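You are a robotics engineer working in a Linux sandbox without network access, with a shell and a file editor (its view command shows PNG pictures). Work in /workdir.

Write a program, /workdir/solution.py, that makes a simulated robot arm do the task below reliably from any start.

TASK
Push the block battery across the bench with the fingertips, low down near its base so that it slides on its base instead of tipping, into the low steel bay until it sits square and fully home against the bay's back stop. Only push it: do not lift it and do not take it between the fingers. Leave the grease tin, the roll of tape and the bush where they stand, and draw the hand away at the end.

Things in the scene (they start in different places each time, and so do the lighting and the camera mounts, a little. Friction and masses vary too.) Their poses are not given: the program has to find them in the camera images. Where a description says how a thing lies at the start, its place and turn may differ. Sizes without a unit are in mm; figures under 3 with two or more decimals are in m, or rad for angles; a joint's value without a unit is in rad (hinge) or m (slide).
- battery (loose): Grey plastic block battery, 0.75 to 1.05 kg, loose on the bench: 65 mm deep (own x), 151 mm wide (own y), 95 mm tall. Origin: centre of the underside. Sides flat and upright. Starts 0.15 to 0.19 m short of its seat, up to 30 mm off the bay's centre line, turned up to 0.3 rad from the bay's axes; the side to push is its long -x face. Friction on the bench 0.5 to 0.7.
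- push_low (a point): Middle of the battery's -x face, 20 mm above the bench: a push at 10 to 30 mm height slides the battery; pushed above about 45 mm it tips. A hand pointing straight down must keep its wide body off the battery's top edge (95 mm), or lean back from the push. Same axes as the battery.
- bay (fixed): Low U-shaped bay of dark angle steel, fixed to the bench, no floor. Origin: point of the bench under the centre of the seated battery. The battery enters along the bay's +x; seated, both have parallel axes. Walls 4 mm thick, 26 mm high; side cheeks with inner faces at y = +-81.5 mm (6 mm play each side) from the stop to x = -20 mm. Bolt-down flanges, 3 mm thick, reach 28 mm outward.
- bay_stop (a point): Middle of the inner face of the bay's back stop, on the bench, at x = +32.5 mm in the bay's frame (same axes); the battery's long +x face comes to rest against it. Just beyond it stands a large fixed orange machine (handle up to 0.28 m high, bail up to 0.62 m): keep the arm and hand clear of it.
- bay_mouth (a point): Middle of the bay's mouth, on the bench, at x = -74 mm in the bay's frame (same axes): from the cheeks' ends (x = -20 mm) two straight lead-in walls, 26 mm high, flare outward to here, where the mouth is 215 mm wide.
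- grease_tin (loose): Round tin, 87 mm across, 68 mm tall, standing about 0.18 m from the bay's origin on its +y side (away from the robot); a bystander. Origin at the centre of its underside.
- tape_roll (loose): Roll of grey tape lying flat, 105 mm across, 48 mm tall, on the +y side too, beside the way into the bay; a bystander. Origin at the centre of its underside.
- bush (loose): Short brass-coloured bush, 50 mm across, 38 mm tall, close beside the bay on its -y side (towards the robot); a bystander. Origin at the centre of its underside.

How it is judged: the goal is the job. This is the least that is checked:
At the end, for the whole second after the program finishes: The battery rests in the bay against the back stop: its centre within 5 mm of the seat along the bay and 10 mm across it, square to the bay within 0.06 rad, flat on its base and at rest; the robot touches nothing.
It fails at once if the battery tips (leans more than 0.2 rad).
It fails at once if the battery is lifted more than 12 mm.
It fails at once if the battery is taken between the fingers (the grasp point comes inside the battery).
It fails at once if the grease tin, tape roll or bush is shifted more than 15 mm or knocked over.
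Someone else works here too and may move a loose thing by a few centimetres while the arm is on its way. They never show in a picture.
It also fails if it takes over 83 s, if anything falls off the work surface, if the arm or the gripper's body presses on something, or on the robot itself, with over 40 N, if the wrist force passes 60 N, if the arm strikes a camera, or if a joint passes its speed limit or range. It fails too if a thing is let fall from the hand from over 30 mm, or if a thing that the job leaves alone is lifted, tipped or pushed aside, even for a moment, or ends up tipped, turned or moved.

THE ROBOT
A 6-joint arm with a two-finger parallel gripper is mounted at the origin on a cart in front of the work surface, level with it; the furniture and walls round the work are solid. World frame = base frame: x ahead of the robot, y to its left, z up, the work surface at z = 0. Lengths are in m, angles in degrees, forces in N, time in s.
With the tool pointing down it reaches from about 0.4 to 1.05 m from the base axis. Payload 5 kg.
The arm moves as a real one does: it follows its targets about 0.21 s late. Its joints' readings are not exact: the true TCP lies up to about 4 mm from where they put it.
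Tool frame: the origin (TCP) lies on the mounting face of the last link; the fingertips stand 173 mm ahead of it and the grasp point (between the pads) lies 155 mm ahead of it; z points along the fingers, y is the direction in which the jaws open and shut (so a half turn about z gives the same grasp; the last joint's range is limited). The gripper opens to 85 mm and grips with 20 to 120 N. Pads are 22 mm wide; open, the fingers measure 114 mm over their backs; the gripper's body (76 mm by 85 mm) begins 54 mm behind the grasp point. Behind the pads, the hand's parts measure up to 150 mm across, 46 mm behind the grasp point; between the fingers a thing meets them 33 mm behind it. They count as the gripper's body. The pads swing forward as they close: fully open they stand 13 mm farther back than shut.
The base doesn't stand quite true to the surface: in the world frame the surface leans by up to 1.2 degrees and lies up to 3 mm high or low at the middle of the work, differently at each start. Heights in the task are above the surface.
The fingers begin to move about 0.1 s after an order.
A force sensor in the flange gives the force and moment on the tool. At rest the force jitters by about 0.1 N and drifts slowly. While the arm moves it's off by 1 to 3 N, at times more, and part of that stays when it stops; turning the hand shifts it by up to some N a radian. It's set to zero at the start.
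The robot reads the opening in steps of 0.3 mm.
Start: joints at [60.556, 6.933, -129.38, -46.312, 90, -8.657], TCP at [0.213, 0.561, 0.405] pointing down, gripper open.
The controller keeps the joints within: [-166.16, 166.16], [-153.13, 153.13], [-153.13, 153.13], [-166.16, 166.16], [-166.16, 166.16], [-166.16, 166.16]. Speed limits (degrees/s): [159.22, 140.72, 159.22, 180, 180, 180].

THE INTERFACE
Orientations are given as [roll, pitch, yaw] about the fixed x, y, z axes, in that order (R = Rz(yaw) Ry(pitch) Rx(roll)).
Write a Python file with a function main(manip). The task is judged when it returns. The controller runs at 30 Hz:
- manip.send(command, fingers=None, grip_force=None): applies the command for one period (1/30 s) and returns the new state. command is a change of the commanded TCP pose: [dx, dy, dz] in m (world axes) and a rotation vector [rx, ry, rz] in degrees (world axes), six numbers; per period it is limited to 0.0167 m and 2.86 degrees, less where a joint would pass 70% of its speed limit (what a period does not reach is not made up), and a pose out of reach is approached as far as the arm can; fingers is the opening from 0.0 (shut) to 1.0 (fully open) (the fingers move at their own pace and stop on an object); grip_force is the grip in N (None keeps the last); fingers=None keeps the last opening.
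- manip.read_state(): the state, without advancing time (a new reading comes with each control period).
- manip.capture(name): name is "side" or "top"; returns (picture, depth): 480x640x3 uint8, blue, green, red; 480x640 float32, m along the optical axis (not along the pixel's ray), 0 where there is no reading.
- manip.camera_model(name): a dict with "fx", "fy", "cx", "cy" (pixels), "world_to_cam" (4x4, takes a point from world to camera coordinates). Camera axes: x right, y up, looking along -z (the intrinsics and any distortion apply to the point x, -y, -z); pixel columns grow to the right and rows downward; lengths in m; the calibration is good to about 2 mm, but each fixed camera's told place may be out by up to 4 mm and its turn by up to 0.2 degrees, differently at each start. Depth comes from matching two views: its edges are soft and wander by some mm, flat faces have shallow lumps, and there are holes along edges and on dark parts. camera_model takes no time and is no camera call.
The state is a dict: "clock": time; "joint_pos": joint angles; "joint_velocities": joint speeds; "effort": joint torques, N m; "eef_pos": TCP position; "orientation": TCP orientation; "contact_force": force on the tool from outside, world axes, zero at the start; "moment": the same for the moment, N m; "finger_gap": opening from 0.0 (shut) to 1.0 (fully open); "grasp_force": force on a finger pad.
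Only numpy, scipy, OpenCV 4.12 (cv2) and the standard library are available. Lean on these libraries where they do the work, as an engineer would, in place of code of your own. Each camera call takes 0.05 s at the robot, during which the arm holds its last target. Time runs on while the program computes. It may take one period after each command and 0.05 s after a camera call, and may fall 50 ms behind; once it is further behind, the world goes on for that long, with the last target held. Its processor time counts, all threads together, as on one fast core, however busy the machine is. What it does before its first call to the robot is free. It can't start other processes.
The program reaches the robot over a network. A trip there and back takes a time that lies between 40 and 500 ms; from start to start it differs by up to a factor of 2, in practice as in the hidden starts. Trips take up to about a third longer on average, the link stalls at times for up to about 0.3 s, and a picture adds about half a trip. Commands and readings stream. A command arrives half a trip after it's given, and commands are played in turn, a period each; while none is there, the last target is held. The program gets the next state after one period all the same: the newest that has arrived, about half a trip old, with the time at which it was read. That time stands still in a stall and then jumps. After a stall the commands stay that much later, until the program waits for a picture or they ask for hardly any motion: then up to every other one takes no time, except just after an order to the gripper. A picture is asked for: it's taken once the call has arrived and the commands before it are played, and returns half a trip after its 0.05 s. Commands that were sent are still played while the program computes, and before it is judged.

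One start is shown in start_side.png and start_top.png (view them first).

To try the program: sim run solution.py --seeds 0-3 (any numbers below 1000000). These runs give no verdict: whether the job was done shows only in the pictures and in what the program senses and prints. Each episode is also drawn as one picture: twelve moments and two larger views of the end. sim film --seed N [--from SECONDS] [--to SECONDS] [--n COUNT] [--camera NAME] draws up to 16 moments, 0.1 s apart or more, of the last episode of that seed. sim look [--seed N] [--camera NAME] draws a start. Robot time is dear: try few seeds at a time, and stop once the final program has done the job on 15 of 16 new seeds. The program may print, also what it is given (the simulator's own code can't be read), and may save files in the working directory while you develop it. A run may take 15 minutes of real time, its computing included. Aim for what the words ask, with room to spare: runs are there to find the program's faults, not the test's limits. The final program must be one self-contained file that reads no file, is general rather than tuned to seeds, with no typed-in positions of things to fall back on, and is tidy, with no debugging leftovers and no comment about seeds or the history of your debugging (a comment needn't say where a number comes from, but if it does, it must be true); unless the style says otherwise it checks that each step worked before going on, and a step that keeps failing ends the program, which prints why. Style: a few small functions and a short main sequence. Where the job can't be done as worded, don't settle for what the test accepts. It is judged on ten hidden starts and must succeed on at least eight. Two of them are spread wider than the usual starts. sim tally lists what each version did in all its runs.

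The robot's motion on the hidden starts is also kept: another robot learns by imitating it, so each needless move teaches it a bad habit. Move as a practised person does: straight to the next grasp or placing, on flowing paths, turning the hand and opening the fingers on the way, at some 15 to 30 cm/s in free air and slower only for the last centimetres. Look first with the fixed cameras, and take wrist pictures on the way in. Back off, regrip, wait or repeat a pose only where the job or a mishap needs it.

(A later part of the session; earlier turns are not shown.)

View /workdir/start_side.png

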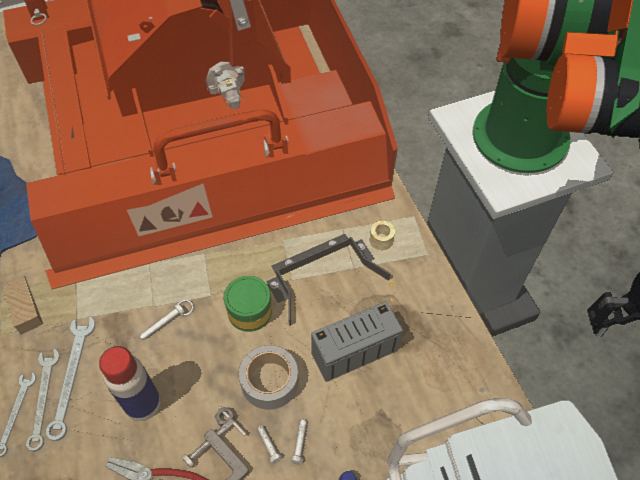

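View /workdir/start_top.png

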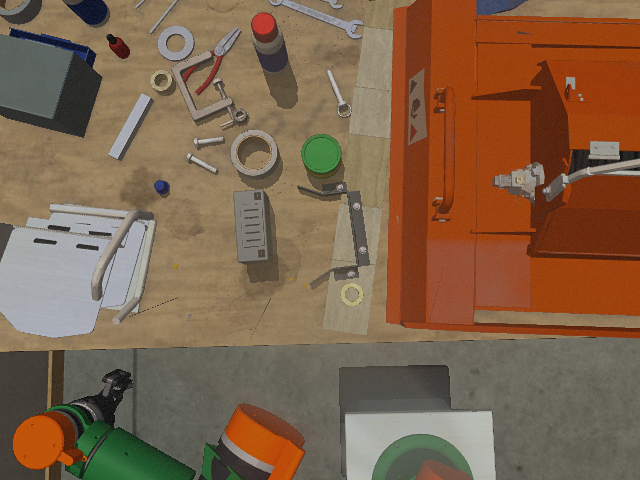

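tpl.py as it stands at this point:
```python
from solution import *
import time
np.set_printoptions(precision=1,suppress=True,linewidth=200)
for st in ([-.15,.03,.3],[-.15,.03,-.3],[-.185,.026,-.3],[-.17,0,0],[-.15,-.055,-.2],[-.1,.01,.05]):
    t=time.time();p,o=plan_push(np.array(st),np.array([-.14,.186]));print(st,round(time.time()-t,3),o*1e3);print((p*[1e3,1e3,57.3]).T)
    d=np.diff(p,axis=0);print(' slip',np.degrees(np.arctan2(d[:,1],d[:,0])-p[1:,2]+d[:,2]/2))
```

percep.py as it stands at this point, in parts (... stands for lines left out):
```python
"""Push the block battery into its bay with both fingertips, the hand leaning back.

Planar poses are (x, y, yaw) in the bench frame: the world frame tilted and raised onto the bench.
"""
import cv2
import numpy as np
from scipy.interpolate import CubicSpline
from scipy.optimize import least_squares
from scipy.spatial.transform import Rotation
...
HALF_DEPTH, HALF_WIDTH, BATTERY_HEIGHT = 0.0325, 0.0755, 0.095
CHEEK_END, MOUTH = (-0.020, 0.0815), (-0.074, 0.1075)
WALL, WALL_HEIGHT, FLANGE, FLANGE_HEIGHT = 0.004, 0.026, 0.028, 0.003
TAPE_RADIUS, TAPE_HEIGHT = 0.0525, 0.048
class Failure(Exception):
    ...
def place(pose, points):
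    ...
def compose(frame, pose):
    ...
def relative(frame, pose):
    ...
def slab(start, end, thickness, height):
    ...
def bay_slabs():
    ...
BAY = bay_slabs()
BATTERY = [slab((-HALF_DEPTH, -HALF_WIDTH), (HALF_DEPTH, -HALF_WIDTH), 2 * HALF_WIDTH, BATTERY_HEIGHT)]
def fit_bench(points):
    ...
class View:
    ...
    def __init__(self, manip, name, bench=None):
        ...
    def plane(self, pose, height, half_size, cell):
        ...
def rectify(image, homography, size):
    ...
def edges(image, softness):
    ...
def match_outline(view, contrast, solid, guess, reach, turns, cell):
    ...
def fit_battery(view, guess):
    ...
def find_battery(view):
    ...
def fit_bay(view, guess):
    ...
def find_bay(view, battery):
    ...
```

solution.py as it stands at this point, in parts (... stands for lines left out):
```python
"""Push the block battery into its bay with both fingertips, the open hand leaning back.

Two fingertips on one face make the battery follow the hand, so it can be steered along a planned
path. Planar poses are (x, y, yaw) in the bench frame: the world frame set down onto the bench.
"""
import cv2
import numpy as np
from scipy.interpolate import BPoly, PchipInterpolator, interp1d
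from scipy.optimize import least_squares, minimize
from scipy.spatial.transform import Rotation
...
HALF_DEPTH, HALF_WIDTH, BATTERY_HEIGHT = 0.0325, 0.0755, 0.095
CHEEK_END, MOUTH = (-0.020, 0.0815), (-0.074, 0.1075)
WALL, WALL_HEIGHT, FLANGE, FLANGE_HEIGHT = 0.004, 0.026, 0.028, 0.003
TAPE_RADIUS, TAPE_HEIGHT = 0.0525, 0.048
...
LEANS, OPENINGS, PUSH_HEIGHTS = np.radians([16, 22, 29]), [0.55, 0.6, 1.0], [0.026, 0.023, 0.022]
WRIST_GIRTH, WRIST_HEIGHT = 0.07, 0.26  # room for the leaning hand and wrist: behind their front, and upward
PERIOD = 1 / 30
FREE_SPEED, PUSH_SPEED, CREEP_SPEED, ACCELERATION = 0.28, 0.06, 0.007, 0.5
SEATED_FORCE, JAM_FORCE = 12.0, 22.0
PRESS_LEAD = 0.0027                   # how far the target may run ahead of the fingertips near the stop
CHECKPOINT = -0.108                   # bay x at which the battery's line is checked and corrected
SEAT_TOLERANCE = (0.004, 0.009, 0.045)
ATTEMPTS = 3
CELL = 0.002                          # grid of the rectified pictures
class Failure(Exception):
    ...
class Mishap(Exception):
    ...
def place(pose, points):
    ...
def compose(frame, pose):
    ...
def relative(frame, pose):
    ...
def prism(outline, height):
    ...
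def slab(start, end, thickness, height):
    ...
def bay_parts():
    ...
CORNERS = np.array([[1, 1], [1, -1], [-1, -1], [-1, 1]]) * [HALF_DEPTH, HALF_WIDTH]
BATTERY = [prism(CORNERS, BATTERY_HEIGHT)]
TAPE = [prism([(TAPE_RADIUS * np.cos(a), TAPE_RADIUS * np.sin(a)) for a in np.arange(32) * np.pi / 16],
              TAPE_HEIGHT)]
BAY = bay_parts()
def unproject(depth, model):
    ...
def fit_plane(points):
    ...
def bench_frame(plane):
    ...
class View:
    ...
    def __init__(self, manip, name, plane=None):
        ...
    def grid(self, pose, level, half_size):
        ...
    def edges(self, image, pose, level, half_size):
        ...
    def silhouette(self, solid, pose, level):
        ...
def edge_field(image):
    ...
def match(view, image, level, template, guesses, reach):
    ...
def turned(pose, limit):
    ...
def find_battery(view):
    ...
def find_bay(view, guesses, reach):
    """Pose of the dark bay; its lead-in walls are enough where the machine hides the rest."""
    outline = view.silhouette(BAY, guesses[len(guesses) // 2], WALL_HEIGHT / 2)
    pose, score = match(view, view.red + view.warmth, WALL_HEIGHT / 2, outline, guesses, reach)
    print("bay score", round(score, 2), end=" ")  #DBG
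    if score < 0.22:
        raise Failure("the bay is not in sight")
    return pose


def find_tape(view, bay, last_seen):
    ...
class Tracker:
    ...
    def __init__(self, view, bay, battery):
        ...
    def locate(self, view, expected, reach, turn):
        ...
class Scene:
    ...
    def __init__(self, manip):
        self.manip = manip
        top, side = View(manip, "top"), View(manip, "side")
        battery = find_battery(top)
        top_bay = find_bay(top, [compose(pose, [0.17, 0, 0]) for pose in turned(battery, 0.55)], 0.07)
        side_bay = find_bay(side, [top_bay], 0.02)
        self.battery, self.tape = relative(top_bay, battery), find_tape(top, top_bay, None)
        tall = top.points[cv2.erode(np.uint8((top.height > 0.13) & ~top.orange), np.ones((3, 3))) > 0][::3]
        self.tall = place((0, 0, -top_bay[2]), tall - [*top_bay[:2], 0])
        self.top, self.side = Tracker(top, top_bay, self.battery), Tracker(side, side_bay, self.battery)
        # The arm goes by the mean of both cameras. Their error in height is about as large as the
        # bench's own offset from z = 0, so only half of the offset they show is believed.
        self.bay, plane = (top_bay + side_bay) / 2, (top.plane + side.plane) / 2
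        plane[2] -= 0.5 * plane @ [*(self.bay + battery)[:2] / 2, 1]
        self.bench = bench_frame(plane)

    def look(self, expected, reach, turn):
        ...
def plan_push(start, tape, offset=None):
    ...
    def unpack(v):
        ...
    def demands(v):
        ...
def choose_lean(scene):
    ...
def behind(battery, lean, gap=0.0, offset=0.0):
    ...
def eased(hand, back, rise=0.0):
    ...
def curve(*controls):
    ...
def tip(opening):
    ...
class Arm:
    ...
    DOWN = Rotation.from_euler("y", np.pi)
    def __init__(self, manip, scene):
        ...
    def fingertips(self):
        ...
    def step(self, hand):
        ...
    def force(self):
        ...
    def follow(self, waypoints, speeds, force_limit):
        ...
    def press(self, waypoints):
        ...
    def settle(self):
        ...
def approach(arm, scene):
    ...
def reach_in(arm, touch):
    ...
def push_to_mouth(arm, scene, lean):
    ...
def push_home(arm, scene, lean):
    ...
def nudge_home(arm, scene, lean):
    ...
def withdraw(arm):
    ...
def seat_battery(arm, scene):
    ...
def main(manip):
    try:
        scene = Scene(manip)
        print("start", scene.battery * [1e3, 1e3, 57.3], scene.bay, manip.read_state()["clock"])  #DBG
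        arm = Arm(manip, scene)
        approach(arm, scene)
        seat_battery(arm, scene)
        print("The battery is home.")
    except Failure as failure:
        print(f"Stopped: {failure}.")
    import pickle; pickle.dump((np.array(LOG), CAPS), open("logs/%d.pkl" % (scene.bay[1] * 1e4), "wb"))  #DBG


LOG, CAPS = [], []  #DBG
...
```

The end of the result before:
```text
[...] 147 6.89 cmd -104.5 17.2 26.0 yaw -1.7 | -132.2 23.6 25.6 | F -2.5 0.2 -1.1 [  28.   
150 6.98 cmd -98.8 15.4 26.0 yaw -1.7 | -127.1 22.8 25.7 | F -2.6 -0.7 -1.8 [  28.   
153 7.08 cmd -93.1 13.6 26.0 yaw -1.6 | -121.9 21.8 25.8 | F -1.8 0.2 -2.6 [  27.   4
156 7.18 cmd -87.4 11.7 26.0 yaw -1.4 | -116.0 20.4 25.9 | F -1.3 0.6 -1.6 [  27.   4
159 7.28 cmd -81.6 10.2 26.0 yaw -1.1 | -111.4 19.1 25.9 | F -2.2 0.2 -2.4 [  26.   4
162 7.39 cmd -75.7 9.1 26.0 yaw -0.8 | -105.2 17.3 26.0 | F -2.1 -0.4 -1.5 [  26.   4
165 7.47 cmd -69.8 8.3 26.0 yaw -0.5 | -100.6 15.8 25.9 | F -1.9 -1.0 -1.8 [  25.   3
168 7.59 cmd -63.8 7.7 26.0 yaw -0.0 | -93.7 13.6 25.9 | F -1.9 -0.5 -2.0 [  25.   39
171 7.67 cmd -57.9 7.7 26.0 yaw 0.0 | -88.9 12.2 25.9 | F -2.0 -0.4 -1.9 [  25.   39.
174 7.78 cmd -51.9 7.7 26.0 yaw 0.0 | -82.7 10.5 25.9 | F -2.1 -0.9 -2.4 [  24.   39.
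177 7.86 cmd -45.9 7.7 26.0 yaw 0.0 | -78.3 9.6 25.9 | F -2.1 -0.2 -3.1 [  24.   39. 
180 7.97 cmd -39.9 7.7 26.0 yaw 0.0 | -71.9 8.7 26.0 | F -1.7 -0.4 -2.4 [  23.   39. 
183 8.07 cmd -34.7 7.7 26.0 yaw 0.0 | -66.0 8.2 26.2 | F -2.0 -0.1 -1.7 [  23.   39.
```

```bash
cd /workdir; cp solution.py dbg.py; python3 - <<'E'
s=open('solution.py').read()
s=s.replace("score < 0.22:","score < 0.3:").replace("turned(battery, 0.55)], 0.07)","turned(battery, 0.55)], 0.064)")
s="\n".join(l for l in s.split("\n") if "#DBG" not in l).rstrip()+"\n"
s=s.replace('''        print("The battery is home.")''','''        x, y, yaw = scene.battery
        print(f"The battery is home: {1000 * x:.1f} mm along, {1000 * y:.1f} mm across, {yaw:.3f} rad.")''')
s=s.replace("both fingertips, the open hand leaning back","both fingertips, the hand leaning back")
s=s.replace("path. Planar poses are (x, y, yaw) in the bench frame: the world frame set down onto the bench.","path. Planar poses are (x, y, yaw): vision works in the bench frame (the world frame set down onto\nthe bench), planning and motion in the bay's frame.")
open('solution.py','w').write(s)
E
cat solution.py; awk 'length>115' solution.py; python3 -m pyflakes solution.py
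```

```text
"""Push the block battery into its bay with both fingertips, the hand leaning back.

Two fingertips on one face make the battery follow the hand, so it can be steered along a planned
path. Planar poses are (x, y, yaw): vision works in the bench frame (the world frame set down onto
the bench), planning and motion in the bay's frame.
"""
import cv2
import numpy as np
from scipy.interpolate import BPoly, PchipInterpolator, interp1d
from scipy.optimize import least_squares, minimize
from scipy.spatial.transform import Rotation

cv2.setNumThreads(1)

# Things, in m.
HALF_DEPTH, HALF_WIDTH, BATTERY_HEIGHT = 0.0325, 0.0755, 0.095
CHEEK_END, MOUTH = (-0.020, 0.0815), (-0.074, 0.1075)
WALL, WALL_HEIGHT, FLANGE, FLANGE_HEIGHT = 0.004, 0.026, 0.028, 0.003
TAPE_RADIUS, TAPE_HEIGHT = 0.0525, 0.048

# Hand and motion, in m, rad, s and N.
# Postures that keep the gripper's body off the battery's top edge; closing fingers reach farther.
LEANS, OPENINGS, PUSH_HEIGHTS = np.radians([16, 22, 29]), [0.55, 0.6, 1.0], [0.026, 0.023, 0.022]
WRIST_GIRTH, WRIST_HEIGHT = 0.07, 0.26  # room for the leaning hand and wrist: behind their front, and upward
PERIOD = 1 / 30
FREE_SPEED, PUSH_SPEED, CREEP_SPEED, ACCELERATION = 0.28, 0.06, 0.007, 0.5
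SEATED_FORCE, JAM_FORCE = 12.0, 22.0
PRESS_LEAD = 0.0027                   # how far the target may run ahead of the fingertips near the stop
CHECKPOINT = -0.108                   # bay x at which the battery's line is checked and corrected
SEAT_TOLERANCE = (0.004, 0.009, 0.045)
ATTEMPTS = 3

CELL = 0.002                          # grid of the rectified pictures


class Failure(Exception):
    """A fault that ends the job."""


class Mishap(Exception):
    """A push that went wrong and may be tried again."""


# ---------------------------------------------------------------- geometry

def place(pose, points):
    """Points given in the frame of a planar pose, expressed in its parent frame."""
    out = np.array(points, float)
    c, s = np.cos(pose[2]), np.sin(pose[2])
    out[..., :2] = out[..., :2] @ [[c, s], [-s, c]] + pose[:2]
    return out


def compose(frame, pose):
    return place(frame, pose) + [0, 0, frame[2]]


def relative(frame, pose):
    return place((0, 0, -frame[2]), np.subtract(pose, frame))


def prism(outline, height):
    return np.array([[*point, z] for point in outline for z in (0, height)])


def slab(start, end, thickness, height):
    """Upright slab standing to the left of the line from start to end."""
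    dx, dy = np.subtract(end, start)
    side = thickness * np.array([-dy, dx]) / np.hypot(dx, dy)
    return prism((start, end, end + side, start + side), height)


def bay_parts():
    corner = (HALF_DEPTH, CHEEK_END[1])
    half = [slab(MOUTH, CHEEK_END, WALL, WALL_HEIGHT)]
    for start, end in ((CHEEK_END, corner), (corner, (HALF_DEPTH, 0))):
        half += [slab(start, end, WALL, WALL_HEIGHT), slab(start, end, FLANGE, FLANGE_HEIGHT)]
    return half + [part * [1, -1, 1] for part in half]


CORNERS = np.array([[1, 1], [1, -1], [-1, -1], [-1, 1]]) * [HALF_DEPTH, HALF_WIDTH]
BATTERY = [prism(CORNERS, BATTERY_HEIGHT)]
TAPE = [prism([(TAPE_RADIUS * np.cos(a), TAPE_RADIUS * np.sin(a)) for a in np.arange(32) * np.pi / 16],
              TAPE_HEIGHT)]
BAY = bay_parts()


# ---------------------------------------------------------------- vision

def unproject(depth, model):
    """World-to-pixel projection of a camera and the world point of each pixel."""
    lens = np.array([[model["fx"], 0, -model["cx"]], [0, -model["fy"], -model["cy"]], [0, 0, -1]])
    projection = lens @ np.array(model["world_to_cam"])[:3]
    rows, cols = np.indices(depth.shape, np.float32)
    back = np.linalg.inv(np.vstack([projection, [0, 0, 0, 1]]))[:3]
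    return projection, cv2.transform(cv2.merge([cols * depth, rows * depth, depth]), back)


def fit_plane(points):
    """Coefficients of z = a x + b y + c through the points near z = 0, ignoring clutter."""
    near = points[np.abs(points[..., 2]) < 0.025].astype(float)
    basis = np.c_[near[:, :2], np.ones(len(near))]
    return least_squares(lambda p: basis @ p - near[:, 2], np.zeros(3), lambda p: basis,
                         loss="cauchy", f_scale=0.003).x


def bench_frame(plane):
    """Bench-to-world transform."""
    frame = np.eye(4)
    frame[:3, :3] = Rotation.from_rotvec([plane[1], -plane[0], 0]).as_matrix()
    frame[2, 3] = plane[2]
    return frame


class View:
    """One colour and depth picture, tied to the bench as this camera sees it."""

    def __init__(self, manip, name, plane=None):
        picture, depth = manip.capture(name)
        projection, points = unproject(depth, manip.camera_model(name))
        self.plane = fit_plane(points[::8, ::8]) if plane is None else plane
        self.projection = projection @ bench_frame(self.plane)
        self.points = cv2.transform(points, np.linalg.inv(bench_frame(self.plane))[:3])
        self.height = np.where(depth > 0, self.points[..., 2], 0)
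        blue, green, self.red = cv2.split(cv2.log(picture.astype(np.float32) + 20))
        self.warmth = self.red - blue  # high on wood, lit or shaded; low on grey things
        self.orange = self.red - green > 0.4
        self.skyline = cv2.dilate(np.where(self.orange, 1, self.height), np.ones((5, 5)))

    def grid(self, pose, level, half_size):
        """Homography from a level grid centred on a pose to the picture, and the grid's size."""
        half = np.round(np.divide(half_size, CELL)).astype(int)
        origin, along, across = place(pose, CELL * (np.array([[0, 0], [1, 0], [0, 1]]) - half))
        axes = np.array([[*(along - origin), 0, 0], [*(across - origin), 0, 0], [*origin, level, 1]])
        return self.projection @ axes.T, tuple(2 * half + 1)

    def edges(self, image, pose, level, half_size):
        """Edge field of an image on such a grid, blank where the machine or a taller thing is in the way."""
        homography, size = self.grid(pose, level, half_size)
        flags = cv2.INTER_LINEAR | cv2.WARP_INVERSE_MAP
        patch, skyline = (cv2.warpPerspective(layer, homography, size, flags=flags)
                          for layer in (image, self.skyline))
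        return edge_field(patch) * (skyline < level + 0.03)[..., None]

    def silhouette(self, solid, pose, level):
        """Edge field that a dark solid at this pose would give."""
        homography, size = self.grid(pose, level, np.abs(np.vstack(solid)[:, :2]).max(0) + 0.024)
        to_grid = np.linalg.inv(homography) @ self.projection
        shape = np.full((4 * size[1], 4 * size[0]), 255, np.uint8)
        for part in solid:
            corners = cv2.perspectiveTransform(place(pose, part)[None], to_grid)[0]
            cv2.fillConvexPoly(shape, cv2.convexHull(np.int32(4 * corners + 2)), 0)
        return edge_field(cv2.resize(shape, size, interpolation=cv2.INTER_AREA) / np.float32(2550))


def edge_field(image):
    """Gradient as two channels, strong edges levelled off towards unit length."""
    gx, gy = (cv2.Sobel(image, cv2.CV_32F, *order, scale=1 / 8) for order in ((1, 0), (0, 1)))
    length = cv2.magnitude(gx, gy) + 0.04
    return cv2.merge([gx / length, gy / length])


def match(view, image, level, template, guesses, reach):
    """Best pose of an edge template within reach of the guesses, and its score."""
    half_size = CELL * (np.array(template.shape[1::-1]) // 2)
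    template = template / np.sum(template ** 2)
    found = []
    for guess in guesses:
        scores = cv2.matchTemplate(view.edges(image, guess, level, half_size + reach), template, cv2.TM_CCORR)
        _, score, _, spot = cv2.minMaxLoc(scores)
        found.append((score, compose(guess, [*(CELL * (np.array(spot) - len(scores) // 2)), 0])))
    rough = max(found, key=lambda item: item[0])[1]
    unit = np.array([CELL, CELL, 0.02])
    best = minimize(lambda step: -np.vdot(template, view.edges(image, rough + unit * step, level, half_size)),
                    np.zeros(3), method="Nelder-Mead",
                    options={"initial_simplex": np.eye(4, 3) - 0.25, "xatol": 0.1, "fatol": 1, "maxfev": 60})
    return rough + unit * best.x, -best.fun


def turned(pose, limit):
    return [pose + [0, 0, turn] for turn in np.arange(-limit, limit + 0.01, 0.05)]


def find_battery(view):
    """Pose of the top that has the battery's height and size, its +x towards the orange machine."""
    top = np.uint8((np.abs(view.height - BATTERY_HEIGHT) < 0.02) & ~view.orange)
    _, labels, stats, _ = cv2.connectedComponentsWithStats(cv2.morphologyEx(top, cv2.MORPH_OPEN, np.ones((3, 3))))
    machine = np.median(view.points[view.orange & (view.height > 0)][::20, :2], axis=0)
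    for label in np.flatnonzero(stats[1:, cv2.CC_STAT_AREA] > 1000) + 1:
        (centre,), axes, spread = cv2.PCACompute2(view.points[labels == label][:, :2].astype(float), None)
        if np.abs(np.sqrt(3 * spread.ravel()) - [HALF_WIDTH, HALF_DEPTH]).max() < 0.012:
            ahead = axes[1] * np.sign(axes[1] @ (machine - centre))
            guess = np.array([*centre, np.arctan2(ahead[1], ahead[0])])
            outline = view.silhouette(BATTERY, guess, BATTERY_HEIGHT)
            pose, score = match(view, view.warmth, BATTERY_HEIGHT, outline, turned(guess, 0.1), 0.008)
            if score > 0.6:
                return pose
    raise Failure("the battery is not in sight")


def find_bay(view, guesses, reach):
    """Pose of the dark bay; its lead-in walls are enough where the machine hides the rest."""
    outline = view.silhouette(BAY, guesses[len(guesses) // 2], WALL_HEIGHT / 2)
    pose, score = match(view, view.red + view.warmth, WALL_HEIGHT / 2, outline, guesses, reach)
    if score < 0.3:
        raise Failure("the bay is not in sight")
    return pose


def find_tape(view, bay, last_seen):
    """Centre of the tape roll, beside the way in, in the bay's frame."""
    guess = compose(bay, [-0.15, 0.17, 0])
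    image = view.warmth - 10 * np.clip(view.height, 0, TAPE_HEIGHT)
    pose, score = match(view, image, TAPE_HEIGHT, view.silhouette(TAPE, guess, TAPE_HEIGHT), [guess], 0.1)
    return relative(bay, pose)[:2] if score > 0.9 else last_seen


class Tracker:
    """Follows the battery in one camera by the markings on its lid, as first seen from there."""

    def __init__(self, view, bay, battery):
        self.plane, self.bay = view.plane, bay
        self.lid = view.edges(view.red, compose(bay, battery), BATTERY_HEIGHT, CORNERS[0] - 0.004)

    def locate(self, view, expected, reach, turn):
        guesses = turned(compose(self.bay, expected), turn)
        pose, score = match(view, view.red, BATTERY_HEIGHT, self.lid, guesses, reach)
        return relative(self.bay, pose), score


class Scene:
    """The bench and the bay, and the battery and tape roll as last seen, in the bay's frame."""

    def __init__(self, manip):
        self.manip = manip
        top, side = View(manip, "top"), View(manip, "side")
        battery = find_battery(top)
        top_bay = find_bay(top, [compose(pose, [0.17, 0, 0]) for pose in turned(battery, 0.55)], 0.064)
        side_bay = find_bay(side, [top_bay], 0.02)
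        self.battery, self.tape = relative(top_bay, battery), find_tape(top, top_bay, None)
        tall = top.points[cv2.erode(np.uint8((top.height > 0.13) & ~top.orange), np.ones((3, 3))) > 0][::3]
        self.tall = place((0, 0, -top_bay[2]), tall - [*top_bay[:2], 0])
        self.top, self.side = Tracker(top, top_bay, self.battery), Tracker(side, side_bay, self.battery)
        # The arm goes by the mean of both cameras. Their error in height is about as large as the
        # bench's own offset from z = 0, so only half of the offset they show is believed.
        self.bay, plane = (top_bay + side_bay) / 2, (top.plane + side.plane) / 2
        plane[2] -= 0.5 * plane @ [*(self.bay + battery)[:2] / 2, 1]
        self.bench = bench_frame(plane)

    def look(self, expected, reach, turn):
        """Find the battery again near the pose expected, from the side too if the arm hides it from above."""
        view = View(self.manip, "top", self.top.plane)
        self.tape = find_tape(view, self.top.bay, self.tape)
        found = [self.top.locate(view, expected, reach, turn)]
        if found[0][1] < 0.45:
            found.append(self.side.locate(View(self.manip, "side", self.side.plane), expected, reach, turn))
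        self.battery, score = max(found, key=lambda item: item[1])
        return score > 0.25


# ---------------------------------------------------------------- planning, in the bay's frame

def plan_push(start, tape, offset=None):
    """Battery poses from the start to square between the cheeks, and the hand's offset along its face.

    The battery follows the fingers if it is not asked to slide too far sideways and the line of
    force stays between the fingertips; the plan keeps both demands low and the corners clear.
    """
    steps = 8
    xs = np.linspace(start[0], max(-0.035, start[0] + 0.015), steps + 1)

    def unpack(v):
        poses = np.c_[xs, np.vstack([start[1:], v[:-1].reshape(-1, 2), [0, 0]])]
        return poses, v[-1] if offset is None else offset

    def demands(v):
        poses, hand_y = unpack(v)
        move, spots = np.diff(poses, axis=0), poses[:, 0] + 1j * poses[:, 1]
        own = np.diff(spots) * np.exp(-1j * (poses[1:, 2] - move[:, 2] / 2))
        slip = np.angle(own)
        force_line = -(0.07 ** 2 * move[:, 2] + 0.042 * own.imag) / np.abs(own) - hand_y
        corners = spots[1:, None] + np.exp(1j * poses[1:, 2:]) * (CORNERS @ [1, 1j])
        room = np.interp(corners.real, [MOUTH[0] - 0.04, MOUTH[0] - 0.01, MOUTH[0], CHEEK_END[0]],
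                         [0.2, MOUTH[1] + 0.005, MOUTH[1], CHEEK_END[1]])
        gaps = [(room - np.abs(corners.imag) - 0.006).ravel()]
        if tape is not None:
            to_tape = (complex(*tape) - spots) * np.exp(-1j * poses[:, 2])
            outside = np.maximum(np.abs([to_tape.real, to_tape.imag]).T - CORNERS[0], 0)
            gap = np.hypot(*outside.T) - TAPE_RADIUS
            gaps.append(gap - np.minimum(0.012, gap[0] + 0.2 * (xs - xs[0])))
        effort = np.r_[slip / 0.5, force_line / 0.04]
        return np.r_[effort, effort ** 3, np.minimum(np.concatenate(gaps), 0) / 0.002,
                     (np.diff(move[:, 1:], axis=0) / [0.006, 0.06]).ravel(), (v[-1] / 0.012) ** 3, v[-1] / 0.012]

    straight = np.linspace(start[1:], [0, 0], steps + 1)[1:-1]
    return unpack(least_squares(demands, np.r_[straight.ravel(), 0], method="lm", x_scale="jac", ftol=1e-3).x)


def choose_lean(scene):
    """The full lean, or less where something tall behind the battery leaves the wrist no room for it."""
    x, y, z = place((0, 0, -scene.battery[2]), scene.tall - [*scene.battery[:2], 0]).T
    in_line = (x < -HALF_DEPTH) & (np.abs(y) < 0.06) & (z < 0.35)
    room = np.arctan2(-x - HALF_DEPTH - WRIST_GIRTH, np.minimum(z, WRIST_HEIGHT) - PUSH_HEIGHTS[-1])
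    return np.clip(room[in_line].min(initial=np.inf), LEANS[0], LEANS[-1])


def behind(battery, lean, gap=0.0, offset=0.0):
    """Hand pose (x, y, yaw, z, lean, roll, opening) with the fingertips a gap short of the battery's face."""
    spot = compose(battery, [-HALF_DEPTH - gap, offset, 0])
    return np.r_[spot, np.interp(lean, LEANS, PUSH_HEIGHTS), lean, 0, np.interp(lean, LEANS, OPENINGS)]


def eased(hand, back, rise=0.0):
    """The hand drawn back and raised, standing up as it goes so that the wrist needs no more room."""
    x, y, yaw, z, lean, roll, opening = hand
    return np.r_[compose((x, y, yaw), [-back, 0, 0]), z + rise, lean - 4.5 * min(back, 0.05), roll, opening]


def curve(*controls):
    """Waypoints along a Bezier curve."""
    return list(BPoly(np.array(controls)[:, None], [0, 1])(np.linspace(0, 1, 12))[1:])


# ---------------------------------------------------------------- motion

def tip(opening):
    """Point midway between the fingertips' leading corners, in the tool frame."""
    return np.array([-0.011, 0.0, 0.173 - 0.013 * opening ** 3])


class Arm:
    """Streams fingertip paths given in the bay's frame."""

    DOWN = Rotation.from_euler("y", np.pi)

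    def __init__(self, manip, scene):
        self.manip, self.state = manip, manip.read_state()
        self.frame = Rotation.from_matrix(scene.bench[:3, :3]) * Rotation.from_euler("z", scene.bay[2])
        self.origin = (scene.bench @ [*scene.bay[:2], 0, 1])[:3]
        self.position = np.array(self.state["eef_pos"])
        self.rotation = Rotation.from_euler("xyz", self.state["orientation"], degrees=True)
        x, y, z = self.fingertips()
        yaw, pitch, roll = (self.frame.inv() * self.rotation * self.DOWN).as_euler("ZYX")
        self.hand = np.array([x, y, yaw, z, -pitch, roll, 1.0])
        self.zero = np.zeros(3)

    def fingertips(self):
        """Where the newest reading puts the fingertips."""
        tool = Rotation.from_euler("xyz", self.state["orientation"], degrees=True)
        return self.frame.inv().apply(self.state["eef_pos"] + tool.apply(tip(self.state["finger_gap"])) - self.origin)

    def step(self, hand):
        x, y, yaw, z, lean, roll, opening = hand
        rotation = self.frame * Rotation.from_euler("ZYX", [yaw, -lean, roll]) * self.DOWN
        position = self.origin + self.frame.apply([x, y, z]) - rotation.apply(tip(opening))
        turn = (rotation * self.rotation.inv()).as_rotvec(degrees=True)
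        fingers = None if np.isclose(opening, self.hand[6]) else float(min(opening, 1.0))
        self.state = self.manip.send(np.r_[position - self.position, turn], fingers)
        self.hand, self.position, self.rotation = hand, position, rotation

    def force(self):
        return np.linalg.norm(self.state["contact_force"] - self.zero)

    def follow(self, waypoints, speeds, force_limit):
        """Flow through the waypoints at up to the speeds given; False if a force cut the move short."""
        points = np.array([self.hand, *waypoints])
        strides = np.linalg.norm(np.diff(points, axis=0) * [1, 1, 0.1, 1, 0.1, 0.1, 0.04], axis=1)
        knots = np.r_[0, np.cumsum(strides + 1e-6)]
        along = np.linspace(0, knots[-1], 300)
        limit = np.r_[0, np.interp(along[1:-1], knots[1:], np.broadcast_to(speeds, len(waypoints))), 0]
        speed = np.sqrt(np.min(limit ** 2 + 2 * ACCELERATION * np.abs(along[:, None] - along), axis=1))
        times = np.r_[0, np.cumsum(2 * np.diff(along) / (speed[1:] + speed[:-1]))]
        ticks = np.arange(PERIOD, times[-1] + PERIOD, PERIOD)
        for hand in PchipInterpolator(knots, points)(np.interp(ticks, times, along)):
            self.step(hand)
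            if self.force() > force_limit:
                return False
        return True

    def press(self, waypoints):
        """Creep along +x through the waypoints until firmly stopped; False if nothing stops the hand.

        The target never runs far ahead of the readings, which bounds the force however late they are.
        """
        points = np.array([self.hand, *(point for point in waypoints if point[0] > self.hand[0] + 0.001)])
        path, end = interp1d(points[:, 0], points, axis=0), points[-1, 0]
        for _ in range(int((2 + 4 * (end - self.hand[0]) / CREEP_SPEED) / PERIOD)):
            if self.force() > SEATED_FORCE:
                return True
            if self.fingertips()[0] > end - 0.001:
                break
            advance = np.clip(self.fingertips()[0] + PRESS_LEAD - self.hand[0], 0, CREEP_SPEED * PERIOD)
            self.step(path(min(self.hand[0] + advance, end)))
        return False

    def settle(self):
        """Let the arm catch up with its target before a picture."""
        for _ in range(6):
            self.step(self.hand)


# ---------------------------------------------------------------- the job

def approach(arm, scene):
    """Arc down to a spot behind the battery, and look again in case it was moved meanwhile."""
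    goal = eased(behind(scene.battery, choose_lean(scene)), 0.05, 0.04)
    above = goal.copy()
    above[3] = 0.8 * arm.hand[3]
    if not arm.follow(curve(arm.hand, above, goal), FREE_SPEED, JAM_FORCE):
        raise Failure("the hand met something on its way to the battery")
    if not scene.look(scene.battery, 0.06, 0.3):
        raise Failure("the battery is no longer near where it was seen")


def reach_in(arm, touch):
    """Waypoints and speeds that bring the fingertips down to just short of the touching pose."""
    path = curve(arm.hand, eased(touch, 0.035), eased(touch, 0.014))
    return path, np.linspace(0.16, PUSH_SPEED, len(path))


def push_to_mouth(arm, scene, lean):
    """Meet the battery's face, steer it to the checkpoint, and look where it has got to."""
    poses, offset = plan_push(scene.battery, scene.tape)
    poses = poses[:max(3, np.searchsorted(poses[:, 0], CHECKPOINT))]
    push = [behind(pose, lean, 0, offset) for pose in poses]
    path, speeds = reach_in(arm, push[0])
    if not arm.follow(path + push, np.r_[speeds, [PUSH_SPEED] * len(push)], JAM_FORCE):
        raise Mishap("the push met too much resistance")
    arm.settle()
    if not scene.look(poses[-1], 0.04, 0.15):
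        raise Mishap("the battery was lost from sight")


def push_home(arm, scene, lean):
    """With the fingertips on the battery, steer it in between the cheeks and press it to the stop."""
    x, offset, yaw = relative(scene.battery, arm.hand[:3])
    gap = -HALF_DEPTH - x  # not a real gap: the difference between the camera's and the arm's reckoning
    if abs(gap) > 0.016 or abs(offset) > 0.028 or abs(yaw) > 0.15:
        raise Mishap("the battery did not follow the fingertips")
    poses, _ = plan_push(scene.battery, scene.tape, offset)
    path = [behind(pose, lean, gap, offset) for pose in [*poses[1:], (-0.012, 0, 0), (-0.003, 0, 0)]]
    if not arm.follow(path, np.r_[[PUSH_SPEED] * (len(path) - 1), PUSH_SPEED / 3], JAM_FORCE):
        raise Mishap("the battery jammed on its way in")
    if not arm.press([behind((0.01, 0, 0), lean, gap, offset)]):
        raise Mishap("the back stop was not felt")


def nudge_home(arm, scene, lean):
    """Finish a battery that already stands in the bay, feeling for its face and then for the stop."""
    poses, offset = plan_push(scene.battery, None)
    push = [behind(pose, lean, 0, offset) for pose in [*poses, (0.025, 0, 0)]]
    if not arm.follow(*reach_in(arm, push[0]), JAM_FORCE):
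        raise Mishap("the hand met something behind the battery")
    if not arm.press(push):
        raise Mishap("the back stop was not felt")


def withdraw(arm):
    """Ease the fingertips straight back off the face, then draw the hand up and away."""
    off = np.r_[compose(arm.hand[:3], [-0.005, 0, 0]), arm.hand[3:]]
    away = curve(off, eased(off, 0.035), eased(off, 0.065, 0.08))
    arm.follow([off, *away], np.r_[0.03, [FREE_SPEED] * len(away)], np.inf)


def seat_battery(arm, scene):
    """Push, draw back and check; push again only if the battery is not home."""
    for _ in range(ATTEMPTS):
        arm.zero, lean = np.array(arm.state["contact_force"]), choose_lean(scene)
        try:
            if scene.battery[0] < -0.06:
                push_to_mouth(arm, scene, lean)
                push_home(arm, scene, lean)
            else:
                nudge_home(arm, scene, lean)
        except Mishap as mishap:
            print(f"Backing off: {mishap}.")
        expected = compose(arm.hand[:3], [HALF_DEPTH, 0, 0])
        withdraw(arm)
        if not scene.look(expected, 0.05, 0.2):
            raise Failure("the battery cannot be made out after the push")
        if np.all(np.abs(scene.battery) < SEAT_TOLERANCE):
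            return
    raise Failure(f"the battery is still not home after {ATTEMPTS} pushes")


def main(manip):
    try:
        scene = Scene(manip)
        arm = Arm(manip, scene)
        approach(arm, scene)
        seat_battery(arm, scene)
        x, y, yaw = scene.battery
        print(f"The battery is home: {1000 * x:.1f} mm along, {1000 * y:.1f} mm across, {yaw:.3f} rad.")
    except Failure as failure:
        print(f"Stopped: {failure}.")
        return self.frame.inv().apply(self.state["eef_pos"] + tool.apply(tip(self.state["finger_gap"])) - self.origin)
```

```bash
cd /workdir; python3 - <<'E'
s=open('dbg.py').read()
open('f1.py','w').write(s.replace("    poses, offset = plan_push(scene.battery, scene.tape)\n","    d=np.array([0.012,0.032*np.sign(scene.battery[1]),0])\n    poses, offset = plan_push(scene.battery+d, None)\n    n=max(3, np.searchsorted(poses[:, 0], CHECKPOINT)); poses=(poses-d)[:n]; print(poses*[1e3,1e3,57.3])\n"))
E
sim run f1.py --seeds 9; sim run f1.py --seeds 106
```

```text
seed 9: ran (13.29 s, 0.74 s of it while the program computed)
  peaks (forces smoothed over 0.04 s; joint_speed as a share of its limit): {'wrist_N': 27.29, 'joint_speed': 0.28}
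  printed:
    bay score 1.62 bay score 1.7 start [-162.269   25.158   14.244] [ 0.523  0.176 -1.488] 1.1
       0.99 [-162.252   25.195   14.253]
    look, expected [-162.269   25.158   14.244] [-0.161  0.198]
    [[-162.252   25.195   14.253]
     [-147.845   17.665    9.457]
     [-133.439    8.7      7.169]]
       0.78 [-139.616   15.341    7.46 ]
    look, expected [-133.439    8.7      7.169] [-0.161  0.198]
    gap, offset, yaw [-5.318  3.434 -0.291] lean 29.002136180389776
    stop at -1.0937296657059261
       0.76 [-0.824 -0.402 -0.146]
    look, expected [6.901 3.434 0.   ] [-0.161  0.198]
    The battery is home.
seed 9 drawn, picture: /workdir/pics/film_40_9.png
1 run
seed 106: ran (12.3 s, 0.31 s of it while the program computed)
  peaks (forces smoothed over 0.04 s; joint_speed as a share of its limit): {'wrist_N': 23.26, 'joint_speed': 0.22}
  printed:
    bay score 1.75 bay score 1.66 start [-151.379  -21.785  -10.688] [ 0.567  0.172 -1.624] 0.8083
       0.73 [-151.264  -21.719  -10.608]
    look, expected [-151.379  -21.785  -10.688] [-0.136  0.187]
    [[-151.264  -21.719  -10.608]
     [-138.231  -13.266   -4.189]
     [-125.198   -2.335    1.179]]
       0.74 [-124.592   -7.9      0.562]
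    look, expected [-125.198   -2.335    1.179] [-0.136  0.187]
    gap, offset, yaw [ 0.416 -7.143  0.617] lean 29.002136180389776
    stop at -1.1390730454774594
       0.72 [-0.004 -0.293 -0.151]
    look, expected [ 1.056 -7.143  0.   ] [-0.135  0.187]
    The battery is home.
seed 106 drawn, picture: /workdir/pics/film_41_106.png
1 run
```

```bash
cd /workdir; python3 - <<'E'
s=open('solution.py').read()
def R(a,b):
    global s
    assert s.count(a)==1,a
    s=s.replace(a,b)
R("""    if not arm.follow(path, np.r_[[PUSH_SPEED] * (len(path) - 1), PUSH_SPEED / 3], JAM_FORCE):
        raise Mishap("the battery jammed on its way in")
    if not arm.press([behind((0.01, 0, 0), lean, gap, offset)]):
""","""    speeds = np.r_[[PUSH_SPEED] * (len(path) - 1), PUSH_SPEED / 3]
    # A battery too far off line to steer cleanly may rub a lead-in, so it creeps the whole way.
    if np.abs(own_moves(poses)[0]).max() < SLIP_LIMIT and not arm.follow(path, speeds, JAM_FORCE):
        raise Mishap("the battery jammed on its way in")
    if not arm.press([*path, behind((0.01, 0, 0), lean, gap, offset)]):
""")
R("""def plan_push(""",'''def own_moves(poses):
    """For each step of a path, the angle between the battery's motion and its +x, and its turn per metre."""
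    dx, dy, turn = np.diff(poses, axis=0).T
    return np.arctan2(dy, dx) - (poses[1:, 2] - turn / 2), turn / np.hypot(dx, dy)


def clearances(poses, tape):
    """Room to spare between the battery and the bay's walls and the tape roll; negative if too little."""
    corners = np.array([place(pose, CORNERS) for pose in poses[1:]]).reshape(-1, 2)
    half_width = np.interp(corners[:, 0], [MOUTH[0] - 0.04, MOUTH[0] - 0.01, MOUTH[0], CHEEK_END[0]],
                           [0.2, MOUTH[1] + 0.005, MOUTH[1], CHEEK_END[1]])
    spare = half_width - np.abs(corners[:, 1]) - 0.006
    if tape is None:
        return spare
    to_tape = np.array([relative(pose, [*tape, 0])[:2] for pose in poses])
    gap = np.linalg.norm(np.maximum(np.abs(to_tape) - CORNERS[0], 0), axis=1) - TAPE_RADIUS
    return np.r_[spare, gap - np.minimum(0.012, gap[0] + 0.2 * (poses[:, 0] - poses[0, 0]))]


def plan_push(''')
a=s.index("        move, spots = np.diff");b=s.index("    straight = np.linspace")
s=s[:a]+'''        slip, turning = own_moves(poses)
        force_line = -(FRICTION_RADIUS ** 2 * turning + FRICTION_LEVER * np.sin(slip)) - hand_y
        effort = np.r_[slip / 0.5, force_line / 0.04, v[-1] / 0.012]
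        bends = np.diff(poses[:, 1:], 2, axis=0) / [0.006, 0.06]
        return np.r_[effort, effort ** 3, bends.ravel(), np.minimum(clearances(poses, tape), 0) / 0.002]

'''+s[b:]
R("TAPE_RADIUS, TAPE_HEIGHT = 0.0525, 0.048\n","TAPE_RADIUS, TAPE_HEIGHT = 0.0525, 0.048\nFRICTION_RADIUS, FRICTION_LEVER = 0.07, 0.042  # the base's friction: its spread, and how far ahead of the face\n")
R("SEAT_TOLERANCE =","SLIP_LIMIT = 0.55                     # steepest sideways push that the battery follows closely\nSEAT_TOLERANCE =")
R("""        return self.frame.inv().apply(self.state["eef_pos"] + tool.apply(tip(self.state["finger_gap"])) - self.origin)
""","""        point = self.state["eef_pos"] + tool.apply(tip(self.state["finger_gap"]))
        return self.frame.inv().apply(point - self.origin)
""")
R("# Hand and motion, in m, rad, s and N.\n# Postures that keep the gripper's body off the battery's top edge; closing fingers reach farther.","# Hand and motion, in m, rad, s and N. Each posture (lean, opening, height) keeps the gripper's body\n# off the battery's top edge; the fingers reach farther as they close.")
open('solution.py','w').write(s)
t=s.replace("    poses = poses[:max(3, np.searchsorted(poses[:, 0], CHECKPOINT))]\n","    poses = poses[:max(3, np.searchsorted(poses[:, 0], CHECKPOINT))]\n    if scene.battery[0]<-0.14: poses=np.linspace(poses[0],[-0.125,-0.047,-0.1],5); offset=0\n").replace("    speeds = np.r_[[PUSH","    print(scene.battery, np.abs(own_moves(poses)[0]).max())\n    speeds = np.r_[[PUSH")
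open('f1.py','w').write(t)
E
OMP_NUM_THREADS=1 python3 tpl.py | grep -v "^ \[\|^\[\["; sim run f1.py --seeds 12
```

```text
[-0.15, 0.03, 0.3] 0.038 9.662848245835113
 slip [-18.5 -18.8 -20.3 -21.5 -22.1 -21.2 -14.8  -5.6]
[-0.15, 0.03, -0.3] 0.022 -3.585037562079045
 slip [-3.6 -4.3 -4.8 -5.2 -5.5 -5.7 -5.8 -5.6]
[-0.185, 0.026, -0.3] 0.017 -3.624207217362433
 slip [ 0.9 -0.2 -0.8 -1.1 -1.4 -1.7 -2.1 -3. ]
[-0.17, 0, 0] 0.006 0.0
 slip [0. 0. 0. 0. 0. 0. 0. 0.]
[-0.15, -0.055, -0.2] 0.028 -9.721136612829609
 slip [37.9 38.3 38.4 35.7 31.8 27.3 18.7  5.4]
[-0.1, 0.01, 0.05] 0.023 4.209760759681846
 slip [ -9.6  -9.8 -10.5 -11.1 -11.5 -10.8  -4.2  -2.4]
seed 12: stopped at 15.43 s: the force at the wrist passed 60 N (15.43 s, 0.44 s of it while the program computed)
  peaks (forces smoothed over 0.04 s; joint_speed as a share of its limit): {'wrist_N': 60.93, 'joint_speed': 0.22}
  printed:
    [-0.12614913 -0.04651937 -0.10332554] 0.7214190868637184
seed 12 drawn, picture: /workdir/pics/film_42_12.png
1 run
```

```bash
cd /workdir; sim film --seed 12 --from 7 --to 15.4 --n 8 --camera top; python3 - <<'E'
s=open('f1.py').read()
s=s.replace("            advance = np.clip","            if _%8==0 or self.force()>8: print(_,(self.hand[:4]*[1e3,1e3,57,1e3]).round(1),(self.fingertips()*1e3).round(1),self.frame.inv().apply(self.state['contact_force']-self.zero).round(1))\n            advance = np.clip").replace("def withdraw(arm):","def withdraw(arm):\n    print('withdraw',arm.state['clock'])")
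open('f2.py','w').write(s)
E
sim run f2.py --seeds 12
```

```text
picture: /workdir/pics/part_0_12.png
seed 12: stopped at 15.54 s: the force at the wrist passed 60 N (15.54 s, 0.67 s of it while the program computed)
  peaks (forces smoothed over 0.04 s; joint_speed as a share of its limit): {'wrist_N': 60.97, 'joint_speed': 0.21}
  printed:
    [-0.12616258 -0.04649506 -0.10308303] 0.720738743364636
    0 [-157.3  -43.8   -5.7   22. ] [-168.8  -35.6   22. ] [-2.9  0.9  1.6]
    8 [-155.7  -42.7   -5.4   22. ] [-157.6  -43.6   22.1] [-3.3  1.1  1.4]
    16 [-154.7  -42.1   -5.1   22. ] [-157.3  -43.5   22.1] [-3.3 -1.1  1.9]
    24 [-153.   -41.1   -4.8   22. ] [-155.4  -42.7   22.2] [-2.2 -1.9 -0.6]
    32 [-152.1  -40.5   -4.6   22. ] [-154.7  -41.7   22.6] [-2.3 -1.9 -0.9]
    40 [-150.5  -39.4   -4.2   22. ] [-153.   -40.8   22.2] [-3.4 -2.3  2.1]
    48 [-149.5  -38.9   -4.    22. ] [-151.9  -40.3   22.1] [-2.8 -2.4  1.3]
    56 [-147.9  -37.9   -3.7   22. ] [-150.4  -39.4   22.1] [-3.2 -2.9  1.8]
    64 [-146.9  -37.3   -3.5   22. ] [-149.6  -38.8   22.1] [-2.6 -3.1  1. ]
    72 [-145.5  -36.3   -3.2   22. ] [-147.9  -37.8   22. ] [-2.4 -2.4  1.6]
    80 [-144.3  -35.5   -2.9   22. ] [-146.9  -37.1   22.1] [-2.3 -2.6  0.8]
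    88 [-142.8  -34.5   -2.5   22. ] [-145.3  -36.2   22.1] [-2.7 -2.7  1.2]
    96 [-141.6  -33.7   -2.2   22. ] [-144.2  -35.4   22.1] [-2.8 -2.9  0.4]
    104 [-140.3  -32.8   -1.9   22. ] [-142.6  -34.3   22.1] [-3.1 -2.6 -0.2]
    112 [-139.   -32.    -1.6   22. ] [-141.6  -33.6   22.1] [-2.2 -2.7  0.6]
    120 [-137.9  -31.2   -1.3   22. ] [-140.2  -32.7   22.1] [-1.6 -2.3  0.5]
    128 [-136.4  -30.2   -1.    22. ] [-139.   -31.9   22.1] [-2.7 -2.6  0. ]
    136 [-135.2  -29.4   -0.7   22. ] [-137.7  -31.    22.1] [-2.1 -3.   0.3]
    144 [-134.   -28.7   -0.4   22. ] [-136.6  -30.    22.2] [-7.  -1.5 -0.6]
    146 [-133.8  -28.6   -0.4   22. ] [-136.4  -29.7   22.2] [-8.4 -0.2 -2.1]
    147 [-133.7  -28.5   -0.4   22. ] [-136.3  -29.6   22.3] [-9.4  0.  -2.3]
    148 [-133.6  -28.5   -0.3   22. ] [-136.2  -29.4   22.3] [-10.1   0.2  -2.4]
    149 [-133.5  -28.4   -0.3   22. ] [-136.1  -29.3   22.3] [-10.6   0.8  -2.3]
    150 [-133.4  -28.3   -0.3   22. ] [-136.   -29.1   22.4] [-11.5   1.4  -2.3]
    withdraw 11.85
seed 12 drawn, picture: /workdir/pics/film_43_12.png
1 run
```

View /workdir/pics/part_0_12.png

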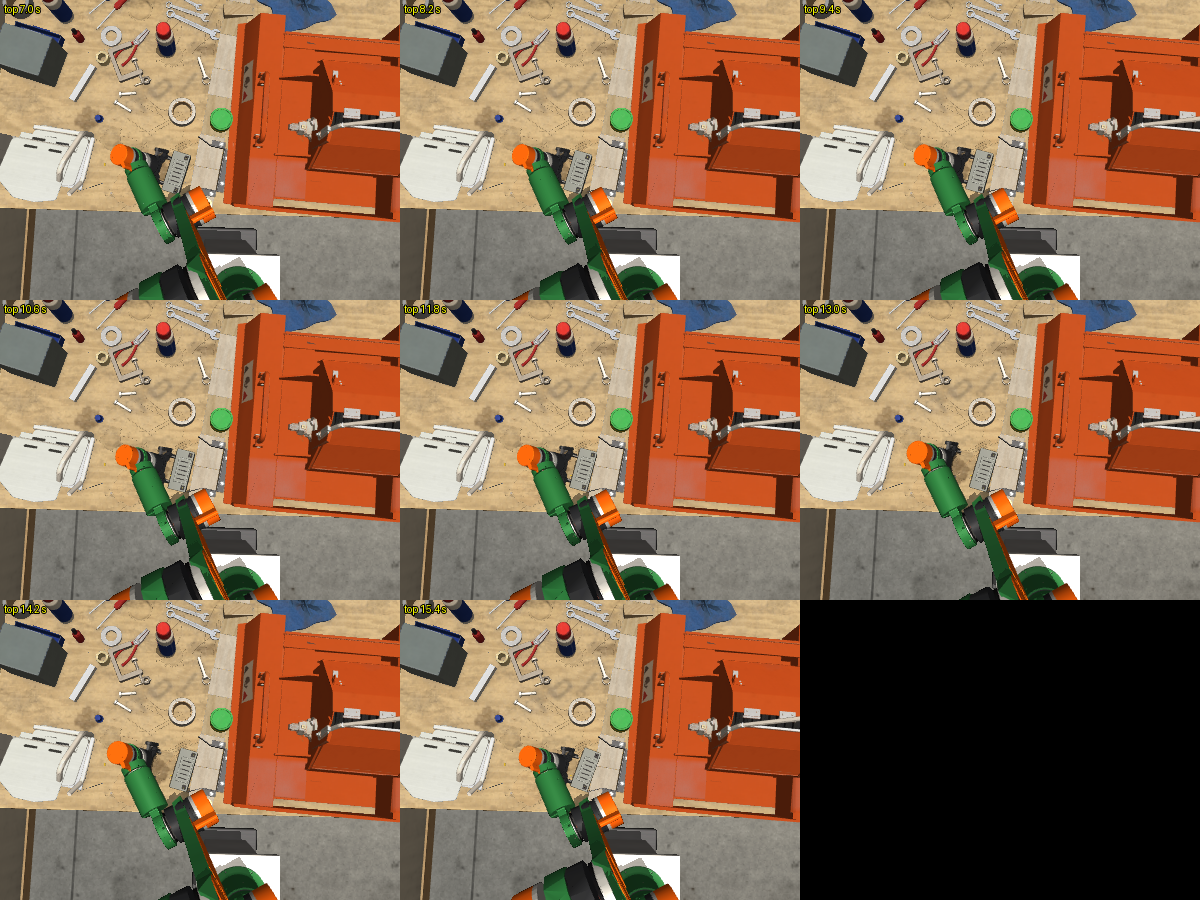

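```bash
cd /workdir; python3 - <<'E'
s=open('solution.py').read()
def R(a,b):
    global s
    assert s.count(a)==1,a
    s=s.replace(a,b)
R("def clearances(",'''def is_gentle(poses):
    """Whether the battery can be trusted to follow this path without rubbing a lead-in."""
    return np.abs(own_moves(poses)[0]).max() < SLIP_LIMIT


def clearances(''')
R("""    # A battery too far off line to steer cleanly may rub a lead-in, so it creeps the whole way.
    if np.abs(own_moves(poses)[0]).max() < SLIP_LIMIT and not""","    if is_gentle(poses) and not")
R('''    """With the fingertips on the battery, steer it in between the cheeks and press it to the stop."""''','''    """Steer the battery on between the cheeks and press it home; creep all the way if it is far off line."""''')
R("def push_to_mouth(arm, scene, lean):","def push_to_mouth(arm, scene, lean, poses, offset):")
R("    poses, offset = plan_push(scene.battery, scene.tape)\n","")
R("def nudge_home(arm, scene, lean):","def nudge_home(arm, lean, poses, offset):")
R("    poses, offset = plan_push(scene.battery, None)\n","")
R("Finish a battery that already stands in the bay, feeling for its face and then for the stop.","Creep with a battery that stands in the bay or may catch on it, feeling for its face and the stop.")
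R("""        try:
            if scene.battery[0] < -0.06:
                push_to_mouth(arm, scene, lean)
""","""        poses, offset = plan_push(scene.battery, scene.tape)
        try:
            if scene.battery[0] < (-0.06 if is_gentle(poses) else CHECKPOINT - 0.025):
                push_to_mouth(arm, scene, lean, poses, offset)
""")
R("nudge_home(arm, scene, lean)","nudge_home(arm, lean, poses, offset)")
open('solution.py','w').write(s)
for n,y in(('f1','-0.047'),('f2','-0.039')):
    t=s.replace("    poses = poses[:max(3, np.searchsorted(poses[:, 0], CHECKPOINT))]\n","    poses = poses[:max(3, np.searchsorted(poses[:, 0], CHECKPOINT))]\n    if scene.battery[0]<-0.14: poses=np.linspace(poses[0],[-0.125,%s,-0.1],5); offset=0\n"%y).replace("        return score > 0.25","        print(self.battery, score)\n        return score > 0.25")
    open(n+'.py','w').write(t)
E
sim run f1.py --seeds 12; sim run f2.py --seeds 12
```

```text
seed 12: ran (28.72 s, 0.71 s of it while the program computed)
  peaks (forces smoothed over 0.04 s; joint_speed as a share of its limit): {'wrist_N': 19.46, 'joint_speed': 0.21}
  printed:
    [-0.17419847 -0.01612354 -0.22984494] 0.8090076446533203
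    [-0.12628703 -0.04654266 -0.10500691] 0.8031735420227051
    [-0.10121415 -0.03183714 -0.07490851] 0.8446381092071533
    [-0.09973632 -0.03140545 -0.09192858] 0.8319966197013855
    [-0.0982987  -0.03094674 -0.11016501] 0.8596861958503723
    Stopped: the battery is still not home after 3 pushes.
seed 12 drawn, picture: /workdir/pics/film_44_12.png
1 run
seed 12: ran (36.9 s, 0.57 s of it while the program computed)
  peaks (forces smoothed over 0.04 s; joint_speed as a share of its limit): {'wrist_N': 28.99, 'joint_speed': 0.22}
  printed:
    [-0.17419847 -0.01612354 -0.22984494] 0.8090076446533203
    [-0.12617946 -0.03945603 -0.10231413] 0.799526572227478
    [ 0.00150332 -0.000746    0.00390011] 0.8420881032943726
    The battery is home: 1.5 mm along, -0.7 mm across, 0.004 rad.
seed 12 drawn, picture: /workdir/pics/film_45_12.png
1 run
```

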